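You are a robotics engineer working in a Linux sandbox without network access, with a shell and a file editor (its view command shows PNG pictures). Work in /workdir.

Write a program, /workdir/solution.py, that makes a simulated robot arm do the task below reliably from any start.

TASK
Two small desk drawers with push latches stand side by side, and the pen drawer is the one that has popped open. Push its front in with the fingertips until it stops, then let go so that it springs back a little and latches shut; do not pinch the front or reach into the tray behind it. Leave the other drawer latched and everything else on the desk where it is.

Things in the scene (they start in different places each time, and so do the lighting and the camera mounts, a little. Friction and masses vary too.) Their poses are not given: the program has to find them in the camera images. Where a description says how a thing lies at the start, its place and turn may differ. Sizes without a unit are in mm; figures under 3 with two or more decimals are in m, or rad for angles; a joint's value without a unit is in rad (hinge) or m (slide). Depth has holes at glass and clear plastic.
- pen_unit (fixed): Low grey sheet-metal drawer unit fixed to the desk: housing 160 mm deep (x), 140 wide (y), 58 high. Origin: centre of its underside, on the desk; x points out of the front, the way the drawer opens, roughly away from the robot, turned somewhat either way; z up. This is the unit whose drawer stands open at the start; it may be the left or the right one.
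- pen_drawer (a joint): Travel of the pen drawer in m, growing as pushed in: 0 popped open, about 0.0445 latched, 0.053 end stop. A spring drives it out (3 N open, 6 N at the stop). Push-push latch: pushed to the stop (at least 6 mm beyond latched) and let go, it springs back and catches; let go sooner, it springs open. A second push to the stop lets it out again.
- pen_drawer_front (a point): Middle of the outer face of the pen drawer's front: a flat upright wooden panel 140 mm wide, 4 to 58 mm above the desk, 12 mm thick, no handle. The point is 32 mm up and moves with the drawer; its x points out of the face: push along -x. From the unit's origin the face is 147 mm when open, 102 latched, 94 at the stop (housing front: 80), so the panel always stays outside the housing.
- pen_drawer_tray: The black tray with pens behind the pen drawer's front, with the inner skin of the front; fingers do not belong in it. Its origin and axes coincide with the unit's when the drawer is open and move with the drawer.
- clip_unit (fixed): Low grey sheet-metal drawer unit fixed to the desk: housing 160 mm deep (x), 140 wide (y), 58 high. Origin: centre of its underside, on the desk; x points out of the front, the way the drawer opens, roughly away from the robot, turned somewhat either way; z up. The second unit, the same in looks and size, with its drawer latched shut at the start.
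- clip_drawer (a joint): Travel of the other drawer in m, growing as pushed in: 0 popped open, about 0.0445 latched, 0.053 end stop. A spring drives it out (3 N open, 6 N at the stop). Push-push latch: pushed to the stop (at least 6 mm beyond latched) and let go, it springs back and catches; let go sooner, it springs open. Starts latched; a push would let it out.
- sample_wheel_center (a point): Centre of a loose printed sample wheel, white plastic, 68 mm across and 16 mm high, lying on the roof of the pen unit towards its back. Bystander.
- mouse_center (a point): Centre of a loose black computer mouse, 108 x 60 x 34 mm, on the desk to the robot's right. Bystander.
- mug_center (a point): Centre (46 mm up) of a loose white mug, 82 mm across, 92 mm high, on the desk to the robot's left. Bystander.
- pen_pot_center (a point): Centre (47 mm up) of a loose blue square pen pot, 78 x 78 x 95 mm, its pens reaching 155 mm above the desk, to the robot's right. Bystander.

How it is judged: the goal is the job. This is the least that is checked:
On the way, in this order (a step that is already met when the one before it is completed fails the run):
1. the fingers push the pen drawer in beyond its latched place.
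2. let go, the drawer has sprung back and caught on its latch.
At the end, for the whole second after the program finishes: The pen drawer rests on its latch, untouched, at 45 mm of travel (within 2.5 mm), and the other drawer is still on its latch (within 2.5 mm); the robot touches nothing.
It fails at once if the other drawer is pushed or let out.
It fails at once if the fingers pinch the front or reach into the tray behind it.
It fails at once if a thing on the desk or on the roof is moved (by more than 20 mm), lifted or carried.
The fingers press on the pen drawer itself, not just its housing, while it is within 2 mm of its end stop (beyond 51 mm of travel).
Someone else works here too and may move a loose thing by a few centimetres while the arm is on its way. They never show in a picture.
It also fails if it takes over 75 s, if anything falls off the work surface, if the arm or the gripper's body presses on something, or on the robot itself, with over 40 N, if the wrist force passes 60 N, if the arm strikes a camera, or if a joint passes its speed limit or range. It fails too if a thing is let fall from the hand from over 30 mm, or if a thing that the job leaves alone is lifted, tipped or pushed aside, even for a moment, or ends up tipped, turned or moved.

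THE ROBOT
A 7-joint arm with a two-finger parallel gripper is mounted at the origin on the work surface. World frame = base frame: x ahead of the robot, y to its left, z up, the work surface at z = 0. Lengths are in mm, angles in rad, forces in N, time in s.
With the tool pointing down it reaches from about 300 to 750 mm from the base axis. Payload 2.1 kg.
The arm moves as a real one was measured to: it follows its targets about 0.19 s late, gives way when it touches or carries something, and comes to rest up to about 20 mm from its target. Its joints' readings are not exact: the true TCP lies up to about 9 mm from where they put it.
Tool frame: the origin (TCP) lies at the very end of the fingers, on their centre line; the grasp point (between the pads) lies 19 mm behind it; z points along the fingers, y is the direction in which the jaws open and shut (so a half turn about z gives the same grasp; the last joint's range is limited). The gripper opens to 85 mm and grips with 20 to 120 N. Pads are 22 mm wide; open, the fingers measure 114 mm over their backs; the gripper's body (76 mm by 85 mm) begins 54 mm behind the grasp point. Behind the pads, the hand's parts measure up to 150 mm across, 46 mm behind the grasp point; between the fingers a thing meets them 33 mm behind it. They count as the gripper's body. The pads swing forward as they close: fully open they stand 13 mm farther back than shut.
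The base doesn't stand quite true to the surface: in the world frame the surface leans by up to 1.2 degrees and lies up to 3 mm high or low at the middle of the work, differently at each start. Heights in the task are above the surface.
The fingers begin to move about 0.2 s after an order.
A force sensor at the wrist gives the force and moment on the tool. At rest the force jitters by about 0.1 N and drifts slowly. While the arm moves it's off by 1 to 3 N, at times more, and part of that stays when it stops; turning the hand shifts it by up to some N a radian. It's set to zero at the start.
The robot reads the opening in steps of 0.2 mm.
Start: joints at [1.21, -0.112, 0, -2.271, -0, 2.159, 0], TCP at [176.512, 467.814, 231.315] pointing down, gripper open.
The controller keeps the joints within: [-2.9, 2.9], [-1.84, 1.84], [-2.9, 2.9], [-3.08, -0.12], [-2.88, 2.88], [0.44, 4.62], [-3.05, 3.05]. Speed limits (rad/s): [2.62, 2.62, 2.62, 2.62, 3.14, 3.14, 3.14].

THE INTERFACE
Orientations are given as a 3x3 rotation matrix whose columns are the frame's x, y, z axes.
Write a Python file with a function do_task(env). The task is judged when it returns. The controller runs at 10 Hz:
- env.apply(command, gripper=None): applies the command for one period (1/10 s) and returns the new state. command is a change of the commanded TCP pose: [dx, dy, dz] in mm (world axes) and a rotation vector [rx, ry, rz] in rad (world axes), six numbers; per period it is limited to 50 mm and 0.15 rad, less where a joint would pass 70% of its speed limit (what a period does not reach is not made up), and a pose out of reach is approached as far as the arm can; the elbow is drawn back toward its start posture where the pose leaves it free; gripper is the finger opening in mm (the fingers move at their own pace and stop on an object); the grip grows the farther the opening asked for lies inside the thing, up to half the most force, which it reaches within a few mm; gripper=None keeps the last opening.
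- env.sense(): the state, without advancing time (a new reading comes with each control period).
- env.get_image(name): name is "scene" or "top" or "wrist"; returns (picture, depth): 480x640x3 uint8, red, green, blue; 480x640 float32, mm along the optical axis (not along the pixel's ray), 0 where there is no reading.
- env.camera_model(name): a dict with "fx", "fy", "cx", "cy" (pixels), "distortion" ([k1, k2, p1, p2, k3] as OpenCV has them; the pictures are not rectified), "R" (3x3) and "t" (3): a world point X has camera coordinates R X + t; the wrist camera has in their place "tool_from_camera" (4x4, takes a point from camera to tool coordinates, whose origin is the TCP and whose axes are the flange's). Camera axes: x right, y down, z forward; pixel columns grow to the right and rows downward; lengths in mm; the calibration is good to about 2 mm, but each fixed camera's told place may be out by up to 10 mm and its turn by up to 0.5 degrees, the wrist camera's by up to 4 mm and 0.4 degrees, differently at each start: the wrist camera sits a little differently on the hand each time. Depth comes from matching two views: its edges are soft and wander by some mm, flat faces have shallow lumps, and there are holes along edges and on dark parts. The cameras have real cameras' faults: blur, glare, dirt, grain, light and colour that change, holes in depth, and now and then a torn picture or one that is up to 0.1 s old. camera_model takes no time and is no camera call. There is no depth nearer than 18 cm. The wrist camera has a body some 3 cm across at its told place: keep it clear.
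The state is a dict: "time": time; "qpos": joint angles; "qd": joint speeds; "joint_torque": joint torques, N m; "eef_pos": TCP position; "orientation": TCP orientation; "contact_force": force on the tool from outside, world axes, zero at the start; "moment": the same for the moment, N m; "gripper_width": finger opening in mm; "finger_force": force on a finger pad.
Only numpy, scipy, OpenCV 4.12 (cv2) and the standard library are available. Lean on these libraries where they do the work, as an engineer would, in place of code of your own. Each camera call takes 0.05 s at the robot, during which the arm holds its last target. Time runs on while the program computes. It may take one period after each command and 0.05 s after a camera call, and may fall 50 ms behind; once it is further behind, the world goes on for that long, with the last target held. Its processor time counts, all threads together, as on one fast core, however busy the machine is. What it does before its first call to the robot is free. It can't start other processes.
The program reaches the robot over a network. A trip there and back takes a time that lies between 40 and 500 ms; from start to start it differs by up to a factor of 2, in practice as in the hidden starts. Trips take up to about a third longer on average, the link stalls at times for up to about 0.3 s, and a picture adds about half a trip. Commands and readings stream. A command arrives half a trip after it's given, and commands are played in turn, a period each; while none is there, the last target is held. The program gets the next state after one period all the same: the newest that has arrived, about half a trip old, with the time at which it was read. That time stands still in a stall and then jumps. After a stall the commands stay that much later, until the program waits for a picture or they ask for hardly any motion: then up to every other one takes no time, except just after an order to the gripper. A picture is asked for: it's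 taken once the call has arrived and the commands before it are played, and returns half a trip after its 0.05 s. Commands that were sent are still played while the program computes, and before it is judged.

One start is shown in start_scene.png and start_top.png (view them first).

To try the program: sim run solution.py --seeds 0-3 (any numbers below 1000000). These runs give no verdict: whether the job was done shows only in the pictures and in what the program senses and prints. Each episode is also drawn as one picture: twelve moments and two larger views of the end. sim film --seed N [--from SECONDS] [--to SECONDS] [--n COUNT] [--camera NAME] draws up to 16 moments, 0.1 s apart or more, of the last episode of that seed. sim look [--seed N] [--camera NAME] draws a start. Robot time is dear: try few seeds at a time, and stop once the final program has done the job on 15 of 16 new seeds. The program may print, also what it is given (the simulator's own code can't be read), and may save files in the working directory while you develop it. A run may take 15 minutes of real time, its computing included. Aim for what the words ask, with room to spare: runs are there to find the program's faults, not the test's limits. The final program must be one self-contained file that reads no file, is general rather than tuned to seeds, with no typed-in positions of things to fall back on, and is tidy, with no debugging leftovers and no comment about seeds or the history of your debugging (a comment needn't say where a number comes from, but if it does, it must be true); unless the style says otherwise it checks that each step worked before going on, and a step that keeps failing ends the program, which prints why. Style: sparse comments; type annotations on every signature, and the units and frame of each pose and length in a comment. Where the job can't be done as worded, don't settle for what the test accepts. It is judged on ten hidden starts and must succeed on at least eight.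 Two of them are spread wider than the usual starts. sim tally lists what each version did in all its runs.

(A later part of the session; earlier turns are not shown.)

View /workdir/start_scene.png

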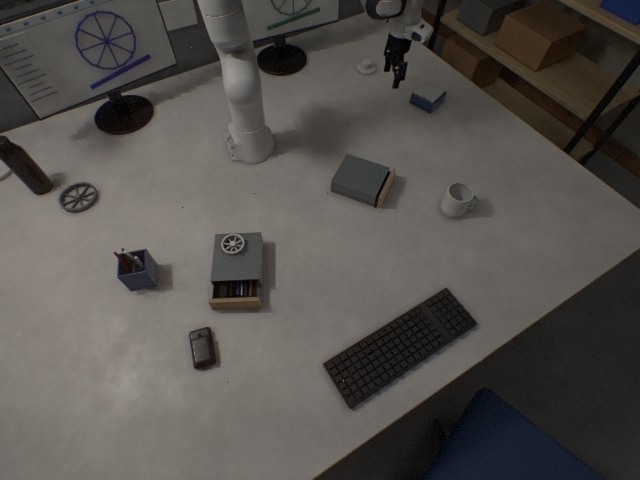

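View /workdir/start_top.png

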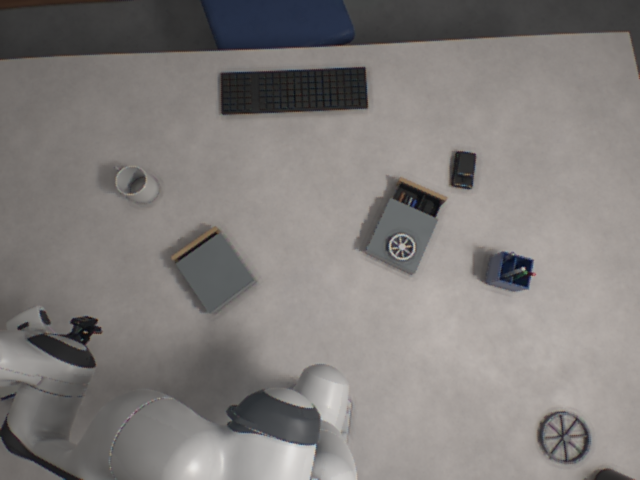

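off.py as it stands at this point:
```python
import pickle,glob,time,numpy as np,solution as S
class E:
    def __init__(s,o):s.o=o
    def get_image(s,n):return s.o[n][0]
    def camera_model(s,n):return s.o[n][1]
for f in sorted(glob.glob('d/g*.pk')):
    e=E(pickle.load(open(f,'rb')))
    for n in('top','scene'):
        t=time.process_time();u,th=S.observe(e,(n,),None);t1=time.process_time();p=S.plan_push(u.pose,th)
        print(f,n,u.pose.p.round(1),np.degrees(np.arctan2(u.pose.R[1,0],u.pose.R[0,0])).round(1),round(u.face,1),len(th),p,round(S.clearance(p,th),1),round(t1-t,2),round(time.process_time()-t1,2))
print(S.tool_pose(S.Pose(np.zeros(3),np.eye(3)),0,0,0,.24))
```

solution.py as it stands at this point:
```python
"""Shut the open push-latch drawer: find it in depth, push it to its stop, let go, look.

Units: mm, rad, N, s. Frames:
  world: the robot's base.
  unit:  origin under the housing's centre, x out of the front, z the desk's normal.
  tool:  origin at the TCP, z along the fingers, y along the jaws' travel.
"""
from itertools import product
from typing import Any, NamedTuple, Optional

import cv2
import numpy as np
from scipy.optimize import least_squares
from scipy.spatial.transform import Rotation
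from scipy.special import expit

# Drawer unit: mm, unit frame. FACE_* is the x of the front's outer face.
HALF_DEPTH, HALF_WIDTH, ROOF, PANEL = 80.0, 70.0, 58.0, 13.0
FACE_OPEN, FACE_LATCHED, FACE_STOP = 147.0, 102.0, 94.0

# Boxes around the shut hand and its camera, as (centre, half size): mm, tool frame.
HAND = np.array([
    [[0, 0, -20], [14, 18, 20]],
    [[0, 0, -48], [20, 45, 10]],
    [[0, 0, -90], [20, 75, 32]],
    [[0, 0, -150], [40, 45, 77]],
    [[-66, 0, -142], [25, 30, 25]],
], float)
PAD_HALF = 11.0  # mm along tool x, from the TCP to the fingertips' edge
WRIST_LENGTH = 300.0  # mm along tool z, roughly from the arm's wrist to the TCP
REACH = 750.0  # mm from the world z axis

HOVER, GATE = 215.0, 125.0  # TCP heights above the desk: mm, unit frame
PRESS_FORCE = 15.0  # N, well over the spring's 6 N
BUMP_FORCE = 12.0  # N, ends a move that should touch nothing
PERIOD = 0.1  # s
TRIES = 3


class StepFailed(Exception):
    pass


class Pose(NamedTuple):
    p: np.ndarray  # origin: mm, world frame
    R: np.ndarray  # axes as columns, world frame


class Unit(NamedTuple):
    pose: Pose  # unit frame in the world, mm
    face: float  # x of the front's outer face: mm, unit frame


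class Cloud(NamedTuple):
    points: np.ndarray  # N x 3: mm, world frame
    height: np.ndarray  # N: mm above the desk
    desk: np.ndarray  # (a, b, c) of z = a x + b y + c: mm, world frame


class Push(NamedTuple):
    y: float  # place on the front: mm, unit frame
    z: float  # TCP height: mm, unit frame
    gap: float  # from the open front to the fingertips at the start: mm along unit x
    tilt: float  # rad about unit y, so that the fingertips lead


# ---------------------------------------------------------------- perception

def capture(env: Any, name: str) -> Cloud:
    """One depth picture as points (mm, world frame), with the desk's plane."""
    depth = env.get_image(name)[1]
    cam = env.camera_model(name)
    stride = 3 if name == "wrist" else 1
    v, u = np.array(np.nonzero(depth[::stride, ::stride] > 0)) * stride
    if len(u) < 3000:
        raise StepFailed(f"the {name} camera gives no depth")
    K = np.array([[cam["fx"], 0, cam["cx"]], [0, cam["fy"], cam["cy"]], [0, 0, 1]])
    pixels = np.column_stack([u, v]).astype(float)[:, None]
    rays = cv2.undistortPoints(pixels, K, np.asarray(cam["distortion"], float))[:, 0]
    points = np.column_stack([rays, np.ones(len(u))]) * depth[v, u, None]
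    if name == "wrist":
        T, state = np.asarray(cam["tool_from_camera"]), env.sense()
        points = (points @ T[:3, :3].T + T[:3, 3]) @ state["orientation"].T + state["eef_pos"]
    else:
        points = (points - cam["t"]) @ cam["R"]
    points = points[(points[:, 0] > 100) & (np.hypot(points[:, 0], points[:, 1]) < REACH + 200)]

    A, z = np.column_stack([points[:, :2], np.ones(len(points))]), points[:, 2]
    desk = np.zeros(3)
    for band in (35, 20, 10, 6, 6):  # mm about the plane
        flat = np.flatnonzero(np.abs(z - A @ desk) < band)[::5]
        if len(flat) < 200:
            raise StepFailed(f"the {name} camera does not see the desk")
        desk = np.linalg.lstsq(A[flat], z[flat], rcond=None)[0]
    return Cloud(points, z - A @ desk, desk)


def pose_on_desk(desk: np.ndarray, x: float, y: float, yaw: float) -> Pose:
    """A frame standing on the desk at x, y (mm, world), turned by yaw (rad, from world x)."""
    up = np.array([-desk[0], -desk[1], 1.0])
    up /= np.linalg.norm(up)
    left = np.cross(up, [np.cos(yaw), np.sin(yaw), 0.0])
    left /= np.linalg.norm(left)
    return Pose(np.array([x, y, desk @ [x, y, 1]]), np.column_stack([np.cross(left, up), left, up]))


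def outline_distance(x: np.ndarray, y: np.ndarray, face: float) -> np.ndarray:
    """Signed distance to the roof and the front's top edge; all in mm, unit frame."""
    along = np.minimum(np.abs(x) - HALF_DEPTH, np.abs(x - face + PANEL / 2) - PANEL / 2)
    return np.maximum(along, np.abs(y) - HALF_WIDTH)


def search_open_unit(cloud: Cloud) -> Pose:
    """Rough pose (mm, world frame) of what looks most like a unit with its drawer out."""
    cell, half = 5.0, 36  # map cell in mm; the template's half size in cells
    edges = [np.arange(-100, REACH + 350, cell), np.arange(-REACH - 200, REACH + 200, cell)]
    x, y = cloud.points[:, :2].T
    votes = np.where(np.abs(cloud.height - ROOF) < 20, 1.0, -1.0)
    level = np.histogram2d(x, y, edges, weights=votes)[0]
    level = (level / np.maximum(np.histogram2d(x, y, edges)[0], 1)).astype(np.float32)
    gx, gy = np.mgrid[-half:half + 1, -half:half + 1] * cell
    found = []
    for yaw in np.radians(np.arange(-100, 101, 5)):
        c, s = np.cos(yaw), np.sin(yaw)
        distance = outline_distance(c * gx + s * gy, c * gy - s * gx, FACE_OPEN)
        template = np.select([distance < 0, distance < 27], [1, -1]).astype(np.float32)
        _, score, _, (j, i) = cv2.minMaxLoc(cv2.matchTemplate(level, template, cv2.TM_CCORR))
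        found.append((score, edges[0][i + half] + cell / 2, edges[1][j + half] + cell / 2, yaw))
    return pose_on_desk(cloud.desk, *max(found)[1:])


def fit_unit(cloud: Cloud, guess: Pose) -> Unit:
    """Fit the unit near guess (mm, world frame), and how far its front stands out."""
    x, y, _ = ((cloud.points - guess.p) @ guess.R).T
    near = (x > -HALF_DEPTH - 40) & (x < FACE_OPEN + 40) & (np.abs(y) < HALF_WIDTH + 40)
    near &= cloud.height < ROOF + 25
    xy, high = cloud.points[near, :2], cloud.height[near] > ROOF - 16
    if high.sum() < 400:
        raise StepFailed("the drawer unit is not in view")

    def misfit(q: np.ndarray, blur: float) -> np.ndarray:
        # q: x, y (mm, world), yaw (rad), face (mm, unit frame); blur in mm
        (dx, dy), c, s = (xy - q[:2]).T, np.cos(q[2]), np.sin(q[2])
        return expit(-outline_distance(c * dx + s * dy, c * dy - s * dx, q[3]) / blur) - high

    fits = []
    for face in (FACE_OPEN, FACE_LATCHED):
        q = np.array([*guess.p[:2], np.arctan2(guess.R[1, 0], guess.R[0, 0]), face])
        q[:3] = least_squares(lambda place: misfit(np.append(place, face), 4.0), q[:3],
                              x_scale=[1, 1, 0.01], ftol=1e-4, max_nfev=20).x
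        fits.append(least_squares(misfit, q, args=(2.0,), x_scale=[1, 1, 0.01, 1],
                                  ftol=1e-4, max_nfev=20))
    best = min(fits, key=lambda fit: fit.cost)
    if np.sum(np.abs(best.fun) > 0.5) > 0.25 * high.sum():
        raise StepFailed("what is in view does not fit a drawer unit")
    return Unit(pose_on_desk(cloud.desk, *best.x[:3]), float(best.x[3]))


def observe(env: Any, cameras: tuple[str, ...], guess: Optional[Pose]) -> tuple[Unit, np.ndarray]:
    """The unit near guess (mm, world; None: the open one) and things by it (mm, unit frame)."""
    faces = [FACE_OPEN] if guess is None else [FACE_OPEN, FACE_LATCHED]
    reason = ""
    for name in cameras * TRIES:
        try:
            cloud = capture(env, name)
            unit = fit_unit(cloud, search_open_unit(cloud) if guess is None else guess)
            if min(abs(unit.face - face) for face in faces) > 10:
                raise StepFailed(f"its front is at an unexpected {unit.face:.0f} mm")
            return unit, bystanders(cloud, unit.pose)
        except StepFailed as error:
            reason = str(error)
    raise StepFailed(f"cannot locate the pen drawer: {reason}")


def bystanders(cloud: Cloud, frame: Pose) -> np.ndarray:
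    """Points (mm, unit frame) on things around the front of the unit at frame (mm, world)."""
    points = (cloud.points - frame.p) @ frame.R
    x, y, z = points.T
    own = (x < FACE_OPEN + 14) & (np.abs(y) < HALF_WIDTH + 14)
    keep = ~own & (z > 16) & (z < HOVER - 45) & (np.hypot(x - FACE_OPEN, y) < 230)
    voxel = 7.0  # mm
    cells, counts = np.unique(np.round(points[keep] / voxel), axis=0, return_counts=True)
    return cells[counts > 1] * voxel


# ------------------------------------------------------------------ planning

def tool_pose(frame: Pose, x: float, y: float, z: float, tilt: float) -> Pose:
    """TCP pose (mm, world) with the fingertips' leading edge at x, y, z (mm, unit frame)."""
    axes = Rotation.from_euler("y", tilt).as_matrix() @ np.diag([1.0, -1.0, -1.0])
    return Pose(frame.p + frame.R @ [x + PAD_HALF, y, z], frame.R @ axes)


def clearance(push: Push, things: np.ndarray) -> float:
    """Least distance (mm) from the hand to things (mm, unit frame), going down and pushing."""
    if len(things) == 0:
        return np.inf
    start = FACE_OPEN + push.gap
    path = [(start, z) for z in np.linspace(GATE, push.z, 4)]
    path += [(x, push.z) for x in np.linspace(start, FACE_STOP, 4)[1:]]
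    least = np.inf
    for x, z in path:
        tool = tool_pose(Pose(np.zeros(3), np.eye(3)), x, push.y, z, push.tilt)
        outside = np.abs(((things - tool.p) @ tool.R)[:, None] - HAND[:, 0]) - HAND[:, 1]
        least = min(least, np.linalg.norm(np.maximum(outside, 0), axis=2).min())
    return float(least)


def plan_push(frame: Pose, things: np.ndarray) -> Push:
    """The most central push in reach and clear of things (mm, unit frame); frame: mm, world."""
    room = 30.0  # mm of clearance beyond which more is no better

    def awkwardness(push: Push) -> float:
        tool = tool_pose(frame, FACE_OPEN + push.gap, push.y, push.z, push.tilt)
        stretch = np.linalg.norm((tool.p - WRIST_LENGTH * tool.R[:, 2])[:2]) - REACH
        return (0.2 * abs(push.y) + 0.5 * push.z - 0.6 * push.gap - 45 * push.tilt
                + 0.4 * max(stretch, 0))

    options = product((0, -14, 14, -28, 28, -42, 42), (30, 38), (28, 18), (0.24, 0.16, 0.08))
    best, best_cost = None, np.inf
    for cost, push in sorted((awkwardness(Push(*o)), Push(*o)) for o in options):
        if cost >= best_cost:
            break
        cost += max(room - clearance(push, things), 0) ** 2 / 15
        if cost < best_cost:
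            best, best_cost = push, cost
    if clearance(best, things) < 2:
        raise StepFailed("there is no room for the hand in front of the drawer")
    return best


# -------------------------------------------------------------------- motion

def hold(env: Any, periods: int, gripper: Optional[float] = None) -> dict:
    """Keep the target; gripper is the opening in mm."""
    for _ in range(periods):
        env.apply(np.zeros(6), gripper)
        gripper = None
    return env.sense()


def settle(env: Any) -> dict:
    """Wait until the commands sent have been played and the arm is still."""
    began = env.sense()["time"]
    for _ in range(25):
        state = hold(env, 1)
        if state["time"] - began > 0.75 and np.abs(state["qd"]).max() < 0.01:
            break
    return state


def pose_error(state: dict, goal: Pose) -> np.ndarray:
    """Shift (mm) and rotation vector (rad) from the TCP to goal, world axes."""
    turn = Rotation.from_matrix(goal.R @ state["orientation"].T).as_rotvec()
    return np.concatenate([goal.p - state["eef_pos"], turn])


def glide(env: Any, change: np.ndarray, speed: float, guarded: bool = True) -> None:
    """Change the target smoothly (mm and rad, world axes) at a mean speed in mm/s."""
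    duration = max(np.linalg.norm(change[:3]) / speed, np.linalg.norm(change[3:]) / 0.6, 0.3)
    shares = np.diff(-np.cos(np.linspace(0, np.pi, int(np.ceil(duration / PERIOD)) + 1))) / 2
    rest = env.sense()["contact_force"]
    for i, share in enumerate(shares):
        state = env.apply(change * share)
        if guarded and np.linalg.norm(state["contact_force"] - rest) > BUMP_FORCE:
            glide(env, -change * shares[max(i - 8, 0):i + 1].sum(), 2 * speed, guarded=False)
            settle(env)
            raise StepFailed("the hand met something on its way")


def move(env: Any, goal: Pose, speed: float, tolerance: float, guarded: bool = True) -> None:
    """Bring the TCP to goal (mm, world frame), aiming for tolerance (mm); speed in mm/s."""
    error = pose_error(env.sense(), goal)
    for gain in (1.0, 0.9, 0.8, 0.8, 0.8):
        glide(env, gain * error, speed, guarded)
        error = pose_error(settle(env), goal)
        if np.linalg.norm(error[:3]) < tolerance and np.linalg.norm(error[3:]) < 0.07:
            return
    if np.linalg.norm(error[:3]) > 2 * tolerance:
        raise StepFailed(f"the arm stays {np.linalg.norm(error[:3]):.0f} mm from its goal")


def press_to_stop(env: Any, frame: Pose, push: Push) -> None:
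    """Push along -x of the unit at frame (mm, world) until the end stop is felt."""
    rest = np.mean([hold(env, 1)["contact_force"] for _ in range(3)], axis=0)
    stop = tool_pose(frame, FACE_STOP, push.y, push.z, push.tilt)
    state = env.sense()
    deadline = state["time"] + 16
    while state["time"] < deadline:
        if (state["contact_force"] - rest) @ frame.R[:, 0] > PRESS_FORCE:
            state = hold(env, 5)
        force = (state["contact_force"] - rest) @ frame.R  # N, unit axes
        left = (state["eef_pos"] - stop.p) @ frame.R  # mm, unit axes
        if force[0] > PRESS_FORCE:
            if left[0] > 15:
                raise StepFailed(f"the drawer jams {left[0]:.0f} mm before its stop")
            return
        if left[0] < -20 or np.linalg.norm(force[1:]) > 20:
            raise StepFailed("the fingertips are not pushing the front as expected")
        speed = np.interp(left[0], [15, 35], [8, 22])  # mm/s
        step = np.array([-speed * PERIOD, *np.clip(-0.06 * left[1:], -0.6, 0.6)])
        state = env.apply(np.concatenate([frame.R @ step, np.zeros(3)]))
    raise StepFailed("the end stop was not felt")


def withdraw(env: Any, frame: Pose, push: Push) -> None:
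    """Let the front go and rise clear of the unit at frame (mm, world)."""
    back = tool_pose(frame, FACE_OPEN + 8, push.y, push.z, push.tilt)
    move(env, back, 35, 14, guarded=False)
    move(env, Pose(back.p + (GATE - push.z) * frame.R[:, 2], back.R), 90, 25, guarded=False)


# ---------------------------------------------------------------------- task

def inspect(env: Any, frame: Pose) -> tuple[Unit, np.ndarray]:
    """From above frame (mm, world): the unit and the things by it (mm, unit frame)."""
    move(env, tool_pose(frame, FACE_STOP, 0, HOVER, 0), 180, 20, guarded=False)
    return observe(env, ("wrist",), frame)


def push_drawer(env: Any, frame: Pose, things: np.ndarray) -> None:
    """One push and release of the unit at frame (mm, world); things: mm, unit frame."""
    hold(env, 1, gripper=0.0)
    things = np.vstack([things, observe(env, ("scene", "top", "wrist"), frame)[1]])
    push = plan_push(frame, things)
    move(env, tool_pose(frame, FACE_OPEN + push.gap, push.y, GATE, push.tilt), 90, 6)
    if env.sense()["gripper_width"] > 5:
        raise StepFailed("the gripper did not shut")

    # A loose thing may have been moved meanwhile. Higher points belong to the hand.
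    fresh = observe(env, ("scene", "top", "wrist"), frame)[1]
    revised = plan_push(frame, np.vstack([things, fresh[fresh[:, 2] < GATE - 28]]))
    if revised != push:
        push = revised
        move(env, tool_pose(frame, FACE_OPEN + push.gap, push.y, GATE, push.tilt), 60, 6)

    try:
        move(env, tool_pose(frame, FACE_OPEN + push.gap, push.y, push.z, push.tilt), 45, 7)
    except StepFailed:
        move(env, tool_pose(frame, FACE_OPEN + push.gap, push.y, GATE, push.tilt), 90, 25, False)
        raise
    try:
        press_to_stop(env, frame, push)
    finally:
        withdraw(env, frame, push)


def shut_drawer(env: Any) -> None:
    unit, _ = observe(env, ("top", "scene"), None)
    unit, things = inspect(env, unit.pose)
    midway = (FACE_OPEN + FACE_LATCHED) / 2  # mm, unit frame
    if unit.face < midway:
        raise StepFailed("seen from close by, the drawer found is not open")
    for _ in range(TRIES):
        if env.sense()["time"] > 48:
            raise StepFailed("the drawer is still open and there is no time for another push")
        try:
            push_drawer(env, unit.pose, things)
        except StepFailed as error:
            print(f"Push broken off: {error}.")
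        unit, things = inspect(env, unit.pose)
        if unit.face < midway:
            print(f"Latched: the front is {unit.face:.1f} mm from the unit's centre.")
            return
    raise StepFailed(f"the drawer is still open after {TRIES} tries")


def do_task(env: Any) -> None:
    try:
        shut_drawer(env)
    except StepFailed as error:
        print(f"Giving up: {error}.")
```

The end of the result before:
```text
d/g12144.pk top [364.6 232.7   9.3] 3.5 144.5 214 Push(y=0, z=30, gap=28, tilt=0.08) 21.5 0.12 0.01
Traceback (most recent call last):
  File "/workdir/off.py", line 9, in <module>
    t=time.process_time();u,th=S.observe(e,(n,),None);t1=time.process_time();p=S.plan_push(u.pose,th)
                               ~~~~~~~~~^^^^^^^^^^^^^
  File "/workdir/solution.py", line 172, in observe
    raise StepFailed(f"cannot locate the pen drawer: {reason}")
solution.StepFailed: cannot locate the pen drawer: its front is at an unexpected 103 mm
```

```bash
cd /workdir; cat > off2.py <<'E'
import pickle,glob,time,cv2,numpy as np,solution as S
class E:
    def __init__(s,o):s.o=o
    def get_image(s,n):return s.o[n][0]
    def camera_model(s,n):return s.o[n][1]
def draw(c,u):
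    P=(c.points-u.pose.p)@u.pose.R;im=np.zeros((700,460,3),'u1')
    P=P[(abs(P[:,1])<115)&(P[:,0]>-130)&(P[:,0]<220)];P=P[np.argsort(P[:,2])]
    col=cv2.applyColorMap(np.clip(P[:,2]*3+10,0,255).astype('u1')[:,None],cv2.COLORMAP_TURBO)[:,0]
    f=lambda x,y:(int(230-2*y),int(440-2*x))
    for p,k in zip(P,col):cv2.circle(im,f(*p[:2]),3,k.tolist(),-1)
    cv2.rectangle(im,f(-80,-70),f(80,70),(255,)*3);cv2.rectangle(im,f(u.face-13,-70),f(u.face,70),(255,)*3)
    return im
if __name__=='__main__':
  cols=[]
  for f in sorted(glob.glob('d/g*.pk')):
    e=E(pickle.load(open(f,'rb')));g=None;r=[]
    for n in('top','scene'):
        c=S.capture(e,n);s=S.search_open_unit(c);g=g or s;u=S.fit_unit(c,g);r.append(draw(c,u))
        print(f,n,s.p.round(),u.pose.p.round(1),np.degrees(np.arctan2(u.pose.R[1,0],u.pose.R[0,0])).round(1),round(u.face,1))
    cols.append(np.vstack(r))
  cv2.imwrite('a.png',np.hstack(cols))
E
python3 off2.py
```

View /workdir/a.png

```text
d/g12144.pk top [362. 232.   9.] [364.6 232.7   9.3] 3.5 144.5
Traceback (most recent call last):
  File "/workdir/off2.py", line 19, in <module>
    c=S.capture(e,n);s=S.search_open_unit(c);g=g or s;u=S.fit_unit(c,g);r.append(draw(c,u))
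                                                        ~~~~~~~~~~^^^^^
  File "/workdir/solution.py", line 155, in fit_unit
    raise StepFailed("what is in view does not fit a drawer unit")
solution.StepFailed: what is in view does not fit a drawer unit
```

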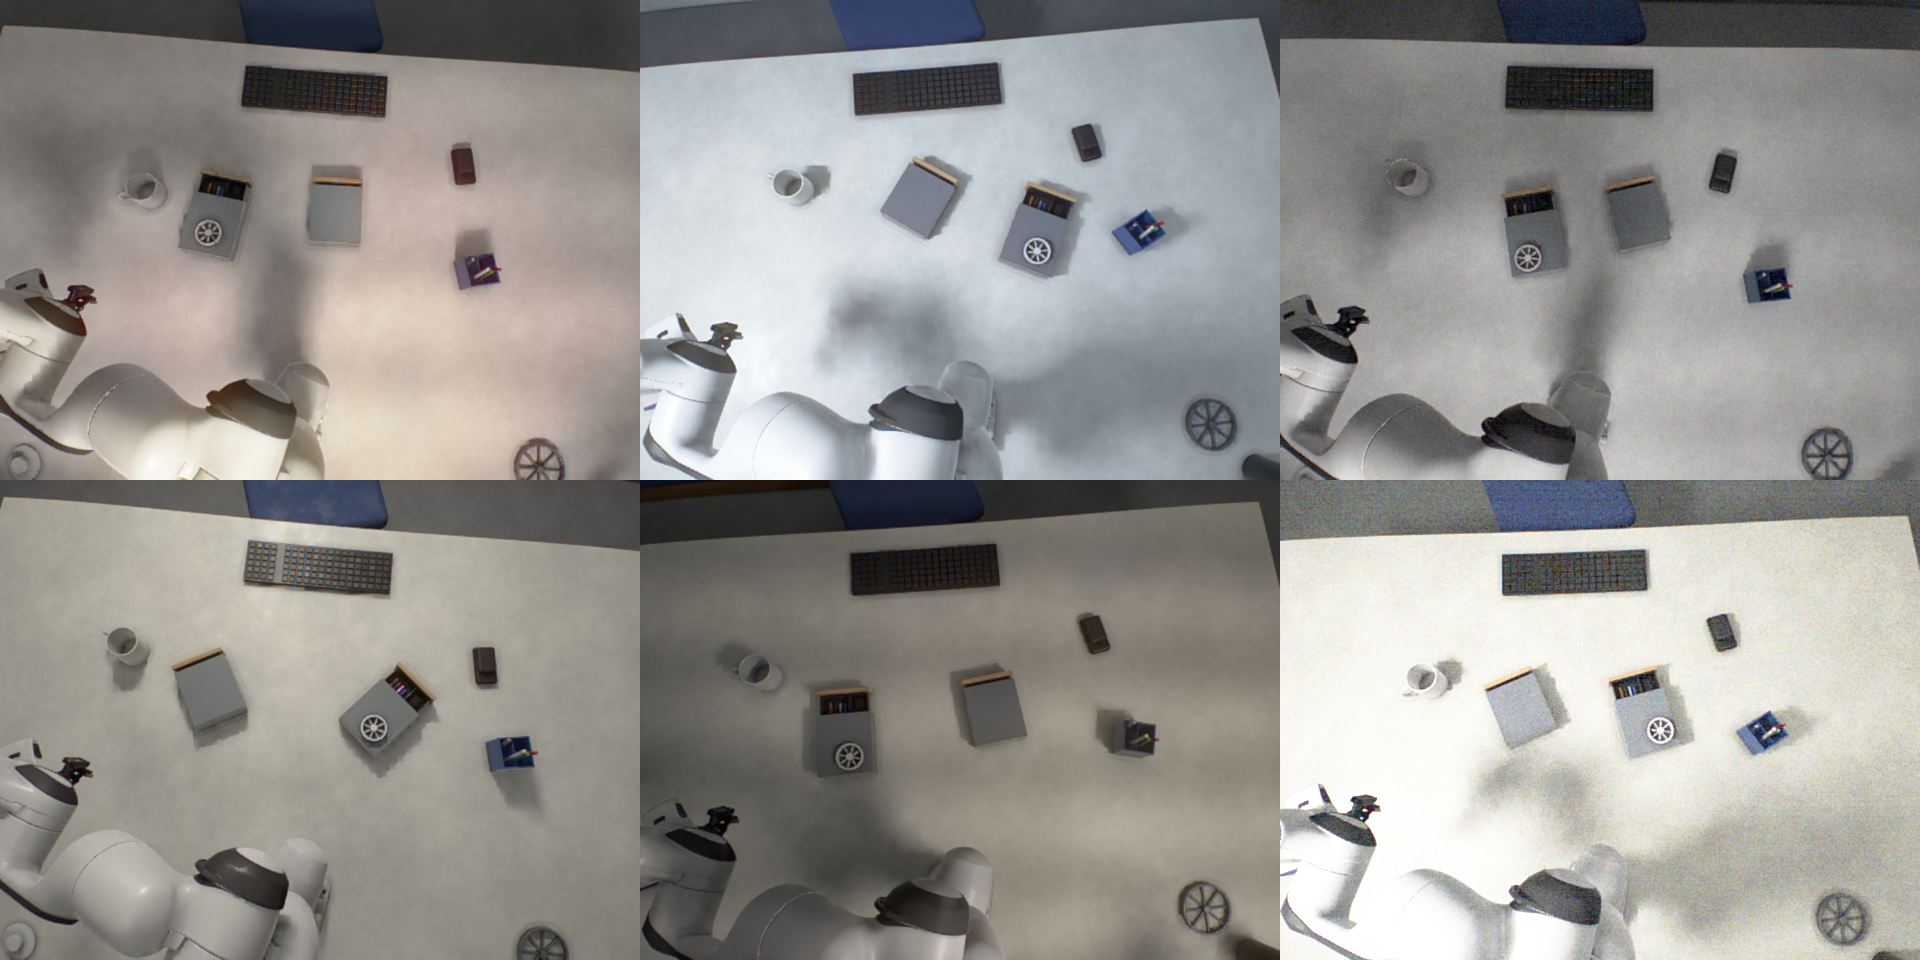

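```bash
cd /workdir; sed 's/> 0.25 \* high/> 9 * high/' solution.py > sol_dbg.py; sed 's/solution as S/sol_dbg as S/' off2.py > off3.py; python3 off3.py
```

View /workdir/a.png

```text
d/g12144.pk top [362. 232.   9.] [364.6 232.7   9.3] 3.5 144.5
d/g12144.pk scene [ 558. -112.   -2.] [344.4 241.5   4.9] 3.3 150.8
d/g19030.pk top [ 432. -248.   -7.] [ 430.8 -246.3   -6.8] 16.6 144.0
d/g19030.pk scene [ 432. -258.   -5.] [ 433.1 -258.7   -5.1] 16.7 148.8
d/g45865.pk top [432. 118.   6.] [432.2 114.8   5.7] -6.1 144.2
d/g45865.pk scene [ 468. -218.   12.] [411.3 116.9  18.1] -5.7 151.5
d/g74828.pk top [ 378. -272.   -3.] [ 381.1 -274.7   -2.9] -1.4 142.3
d/g74828.pk scene [ 378. -268.   -8.] [ 374.8 -264.7   -7.9] -0.5 150.0
```

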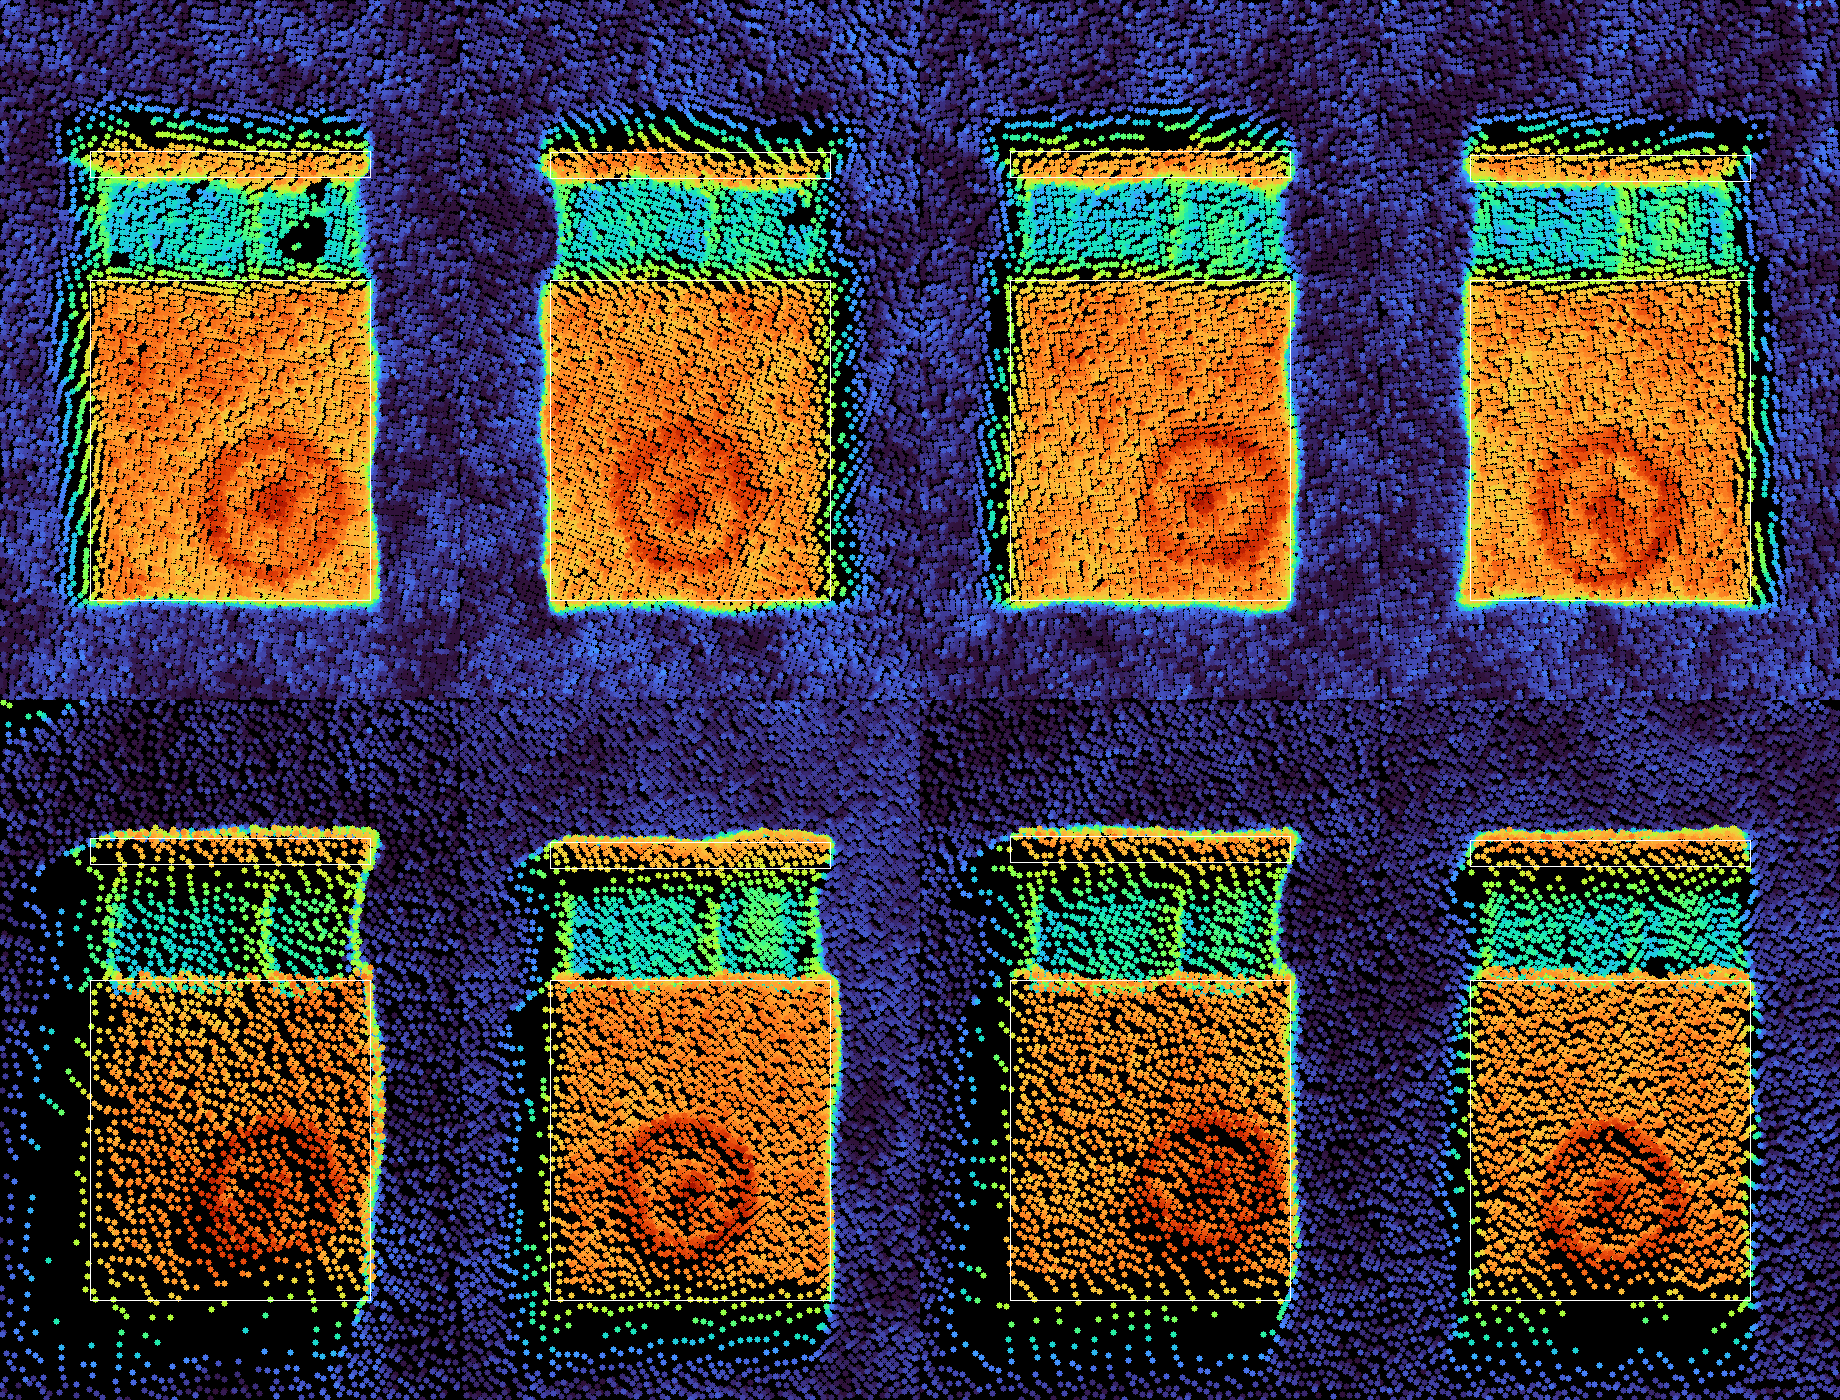

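```bash
cd /workdir; python3 - <<'E'
s=open('solution.py').read()
a=s.index('def search_open_unit');b=s.index('def fit_unit')
s=s[:a]+s[b:]
new='''def find_open_unit(cloud: Cloud) -> Unit:
    """Search the whole desk for the unit (mm, world frame) whose drawer stands out."""
    cell, half = 5.0, 38  # map cell in mm; the template's half size in cells
    edges = [np.arange(-100, REACH + 350, cell), np.arange(-REACH - 200, REACH + 200, cell)]
    x, y = cloud.points[:, :2].T
    counts = np.maximum(np.histogram2d(x, y, edges)[0], 1)
    layers = (np.abs(cloud.height - ROOF - 4) < 18, cloud.height > 12)  # roof-high, raised
    seen = np.dstack([np.histogram2d(x, y, edges, weights=2.0 * layer - 1)[0] / counts
                      for layer in layers]).astype(np.float32)

    gx, gy = np.mgrid[-half:half + 1, -half:half + 1] * cell
    yaws, scores = np.radians(np.arange(-90, 91, 6)), []
    for c, s in zip(np.cos(yaws), np.sin(yaws)):
        ux, uy = c * gx + s * gy, c * gy - s * gx
        footprint = np.max([-HALF_DEPTH - ux, ux - FACE_OPEN, np.abs(uy) - HALF_WIDTH], axis=0)
        distance = np.dstack([outline_distance(ux, uy, FACE_OPEN), footprint])
        template = np.select([distance < 0, distance < 25], [1, -1]).astype(np.float32)
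        scores.append(cv2.matchTemplate(seen, template, cv2.TM_CCORR))
    scores = np.array(scores)

    for _ in range(2):
        k, i, j = np.unravel_index(scores.argmax(), scores.shape)
        scores[:, max(i - 22, 0):i + 23, max(j - 22, 0):j + 23] = -np.inf
        guess = pose_on_desk(cloud.desk, edges[0][i + half], edges[1][j + half], yaws[k])
        unit = fit_unit(cloud, guess)
        if unit.is_open():
            return unit
    raise StepFailed("neither drawer stands open")


'''
s=s.replace('def observe(',new+'def observe(')
s=s.replace('''    faces = [FACE_OPEN] if guess is None else [FACE_OPEN, FACE_LATCHED]
''','')
s=s.replace("fit_unit(cloud, search_open_unit(cloud) if guess is None else guess)","find_open_unit(cloud) if guess is None else fit_unit(cloud, guess)")
s=s.replace("min(abs(unit.face - face) for face in faces) > 10","min(abs(unit.face - FACE_OPEN), abs(unit.face - FACE_LATCHED)) > 12")
s=s.replace('''mm, unit frame


class Cloud''','''mm, unit frame

    def is_open(self) -> bool:
        return self.face > (FACE_OPEN + FACE_LATCHED) / 2


class Cloud''')
s=s.replace("    midway = (FACE_OPEN + FACE_LATCHED) / 2  # mm, unit frame\n","").replace("unit.face < midway","not unit.is_open()")
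s=s.replace("58.0, 13.0","58.0, 15.0").replace("> ROOF - 16","> ROOF - 13").replace("np.abs(best.fun) > 0.5) > 0.25","np.abs(best.fun) > 0.95) > 0.15")
open('solution.py','w').write(s)
E
OMP_NUM_THREADS=1 python3 off.py
cat > tail.txt <<'E'

import pickle
_do=do_task
def _wrap(n,show):
    f=globals()[n]
    def g(*a,**k):
        try: r=f(*a,**k)
        except StepFailed as e:
            print(n,'FAIL',e);raise
        print('%.1f'%_E.sense()['time'],n,show(a,r));return r
    globals()[n]=g
_wrap('move',lambda a,r:(pose_error(_E.sense(),a[1]).round(2),_E.sense()['contact_force'].round(1)))
def _sf(a,r):
    _L['fit'].append((a[0].points.astype('f4'),a[0].desk,tuple(r.pose),r.face))
    return r.pose.p.round(1),round(np.degrees(np.arctan2(r.pose.R[1,0],r.pose.R[0,0])).item(),1),round(r.face,1)
_wrap('fit_unit',_sf)
_wrap('plan_push',lambda a,r:(r,round(clearance(r,a[1]),1)))
def _sp(a,r):
    s=_E.sense();_L['frame']=tuple(a[1]);return ((s['eef_pos']-tool_pose(a[1],FACE_STOP,a[2].y,a[2].z,0).p)@a[1].R).round(1),(s['contact_force']@a[1].R).round(1),s['qpos'].round(2)
_wrap('press_to_stop',_sp)
class _P:
    def __init__(s,e):s.e=e;s.sense=e.sense;s.camera_model=e.camera_model
    def get_image(s,n):
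        r=s.e.get_image(n);_L['im'].append((n,r[0]));return r
    def apply(s,c,g=None):
        r=s.e.apply(c,g);_L['log'].append((np.array(c),r));return r
def do_task(env):
    global _E,_L
    np.set_printoptions(suppress=True)
    _E=env;_L={'log':[],'fit':[],'im':[]}
    _do(_P(env));n='d/r%d.pk'%int(abs(env.camera_model('top')['t'][0])*1000);print(n)
    pickle.dump(_L,open(n,'wb'))
E
cat solution.py tail.txt > dbg.py; sim run dbg.py --seeds 0
```

```text
d/g12144.pk top [364.7 233.    9.3] 3.5 146.0 206 Push(y=0, z=30, gap=28, tilt=0.08) 21.5 0.2 0.01
d/g12144.pk scene [343.3 241.8   4.9] 3.5 152.0 252 Push(y=0, z=38, gap=28, tilt=0.24) 22.6 0.2 0.01
d/g19030.pk top [ 430.9 -246.2   -6.8] 16.7 145.9 159 Push(y=0, z=30, gap=28, tilt=0.24) 105.5 0.18 0.0
d/g19030.pk scene [ 433.  -258.5   -5.1] 16.9 149.1 152 Push(y=0, z=30, gap=28, tilt=0.24) 112.6 0.17 0.0
d/g45865.pk top [432.4 114.9   5.7] -6.2 145.7 1 Push(y=28, z=30, gap=28, tilt=0.24) 28.3 0.18 0.0
d/g45865.pk scene [410.9 117.2  18.1] -5.6 151.9 1 Push(y=0, z=30, gap=28, tilt=0.24) 95.5 0.18 0.0
d/g74828.pk top [ 381.1 -274.9   -2.9] -1.5 144.5 212 Push(y=0, z=30, gap=28, tilt=0.24) 58.0 0.18 0.0
d/g74828.pk scene [ 374.5 -264.7   -7.9] -0.4 150.2 212 Push(y=0, z=30, gap=28, tilt=0.24) 65.9 0.17 0.0
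Pose(p=array([11.,  0.,  0.]), R=array([[ 0.97133797,  0.        , -0.23770263],
       [ 0.        , -1.        ,  0.        ],
       [-0.23770263,  0.        , -0.97133797]]))
seed 0: ran (43.87 s, 0.66 s of it while the program computed)
  peaks (forces smoothed over 0.04 s; joint_speed as a share of its limit): {'wrist_N': 19.27, 'joint_speed': 0.39}
  printed:
    0.6 fit_unit (array([432.4, 114.9,   5.7]), -6.2, 145.7)
    6.0 move (array([ 2.38,  2.71,  2.98,  0.01,  0.01, -0.02]), array([ 0.8, -0.6, -0.3]))
    6.7 fit_unit (array([437.1, 109.4,   4.7]), -7.6, 144.6)
    7.4 fit_unit (array([411.3, 116.3,  18.2]), -5.2, 152.8)
    7.4 plan_push (Push(y=0, z=30, gap=28, tilt=0.24), inf)
    11.3 move (array([-2.26, -4.04,  0.85, -0.  ,  0.01,  0.03]), array([ 0.7, -1.1, -0.3]))
    12.0 fit_unit (array([410.5, 115.9,  18.1]), -4.9, 152.3)
    plan_push FAIL there is no room for the hand in front of the drawer
    Push broken off: there is no room for the hand in front of the drawer.
    13.7 move (array([ 1.54, -0.  , -4.16, -0.  , -0.03, -0.02]), array([ 0.8, -0.7, -0.2]))
    14.3 fit_unit (array([437.2, 109.2,   4.5]), -7.8, 145.0)
    14.9 fit_unit (array([411.4, 116. ,  18.1]), -5.5, 152.4)
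    14.9 plan_push (Push(y=0, z=30, gap=28, tilt=0.24), inf)
    18.5 move (array([ 0.65,  1.25, -0.17,  0.01,  0.  ,  0.  ]), array([ 0.8, -1. , -0. ]))
    19.3 fit_unit (array([410.2, 116.3,  18.1]), -5.3, 152.5)
    19.3 plan_push (Push(y=0, z=30, gap=28, tilt=0.24), 160.9)
    22.4 move (array([ 4.67,  0.69, -3.67,  0.  , -0.03, -0.  ]), array([ 0.7, -0.5, -0.2]))
    33.1 press_to_stop (array([-9.8,  0.2, -0.6]), array([17.2, -0.5, -8.9]), array([ 0.12,  0.43,  0.04, -2.08,  0.06,  2.34,  0.23]))
    38.1 move (array([ 5.37, -3.72, -1.49, -0.01, -0.01,  0.  ]), array([ 0.6, -0.9, -0.1]))
    40.1 move (array([-5.01, -2.2 ,  3.98, -0.01, -0.  ,  0.  ]), array([ 0.7, -0.6, -0.4]))
    41.8 move (array([ 5.37,  2.57, -6.38,  0.  , -0.03,  0.  ]), array([ 0.7, -0.4,  0. ]))
    42.4 fit_unit (array([437.6, 108.7,   4.5]), -7.9, 98.6)
    Latched: the front is 98.6 mm from the unit's centre.
    d/r45865.pk
seed 0 drawn, picture: /workdir/pics/film_5_0.png
1 run
```

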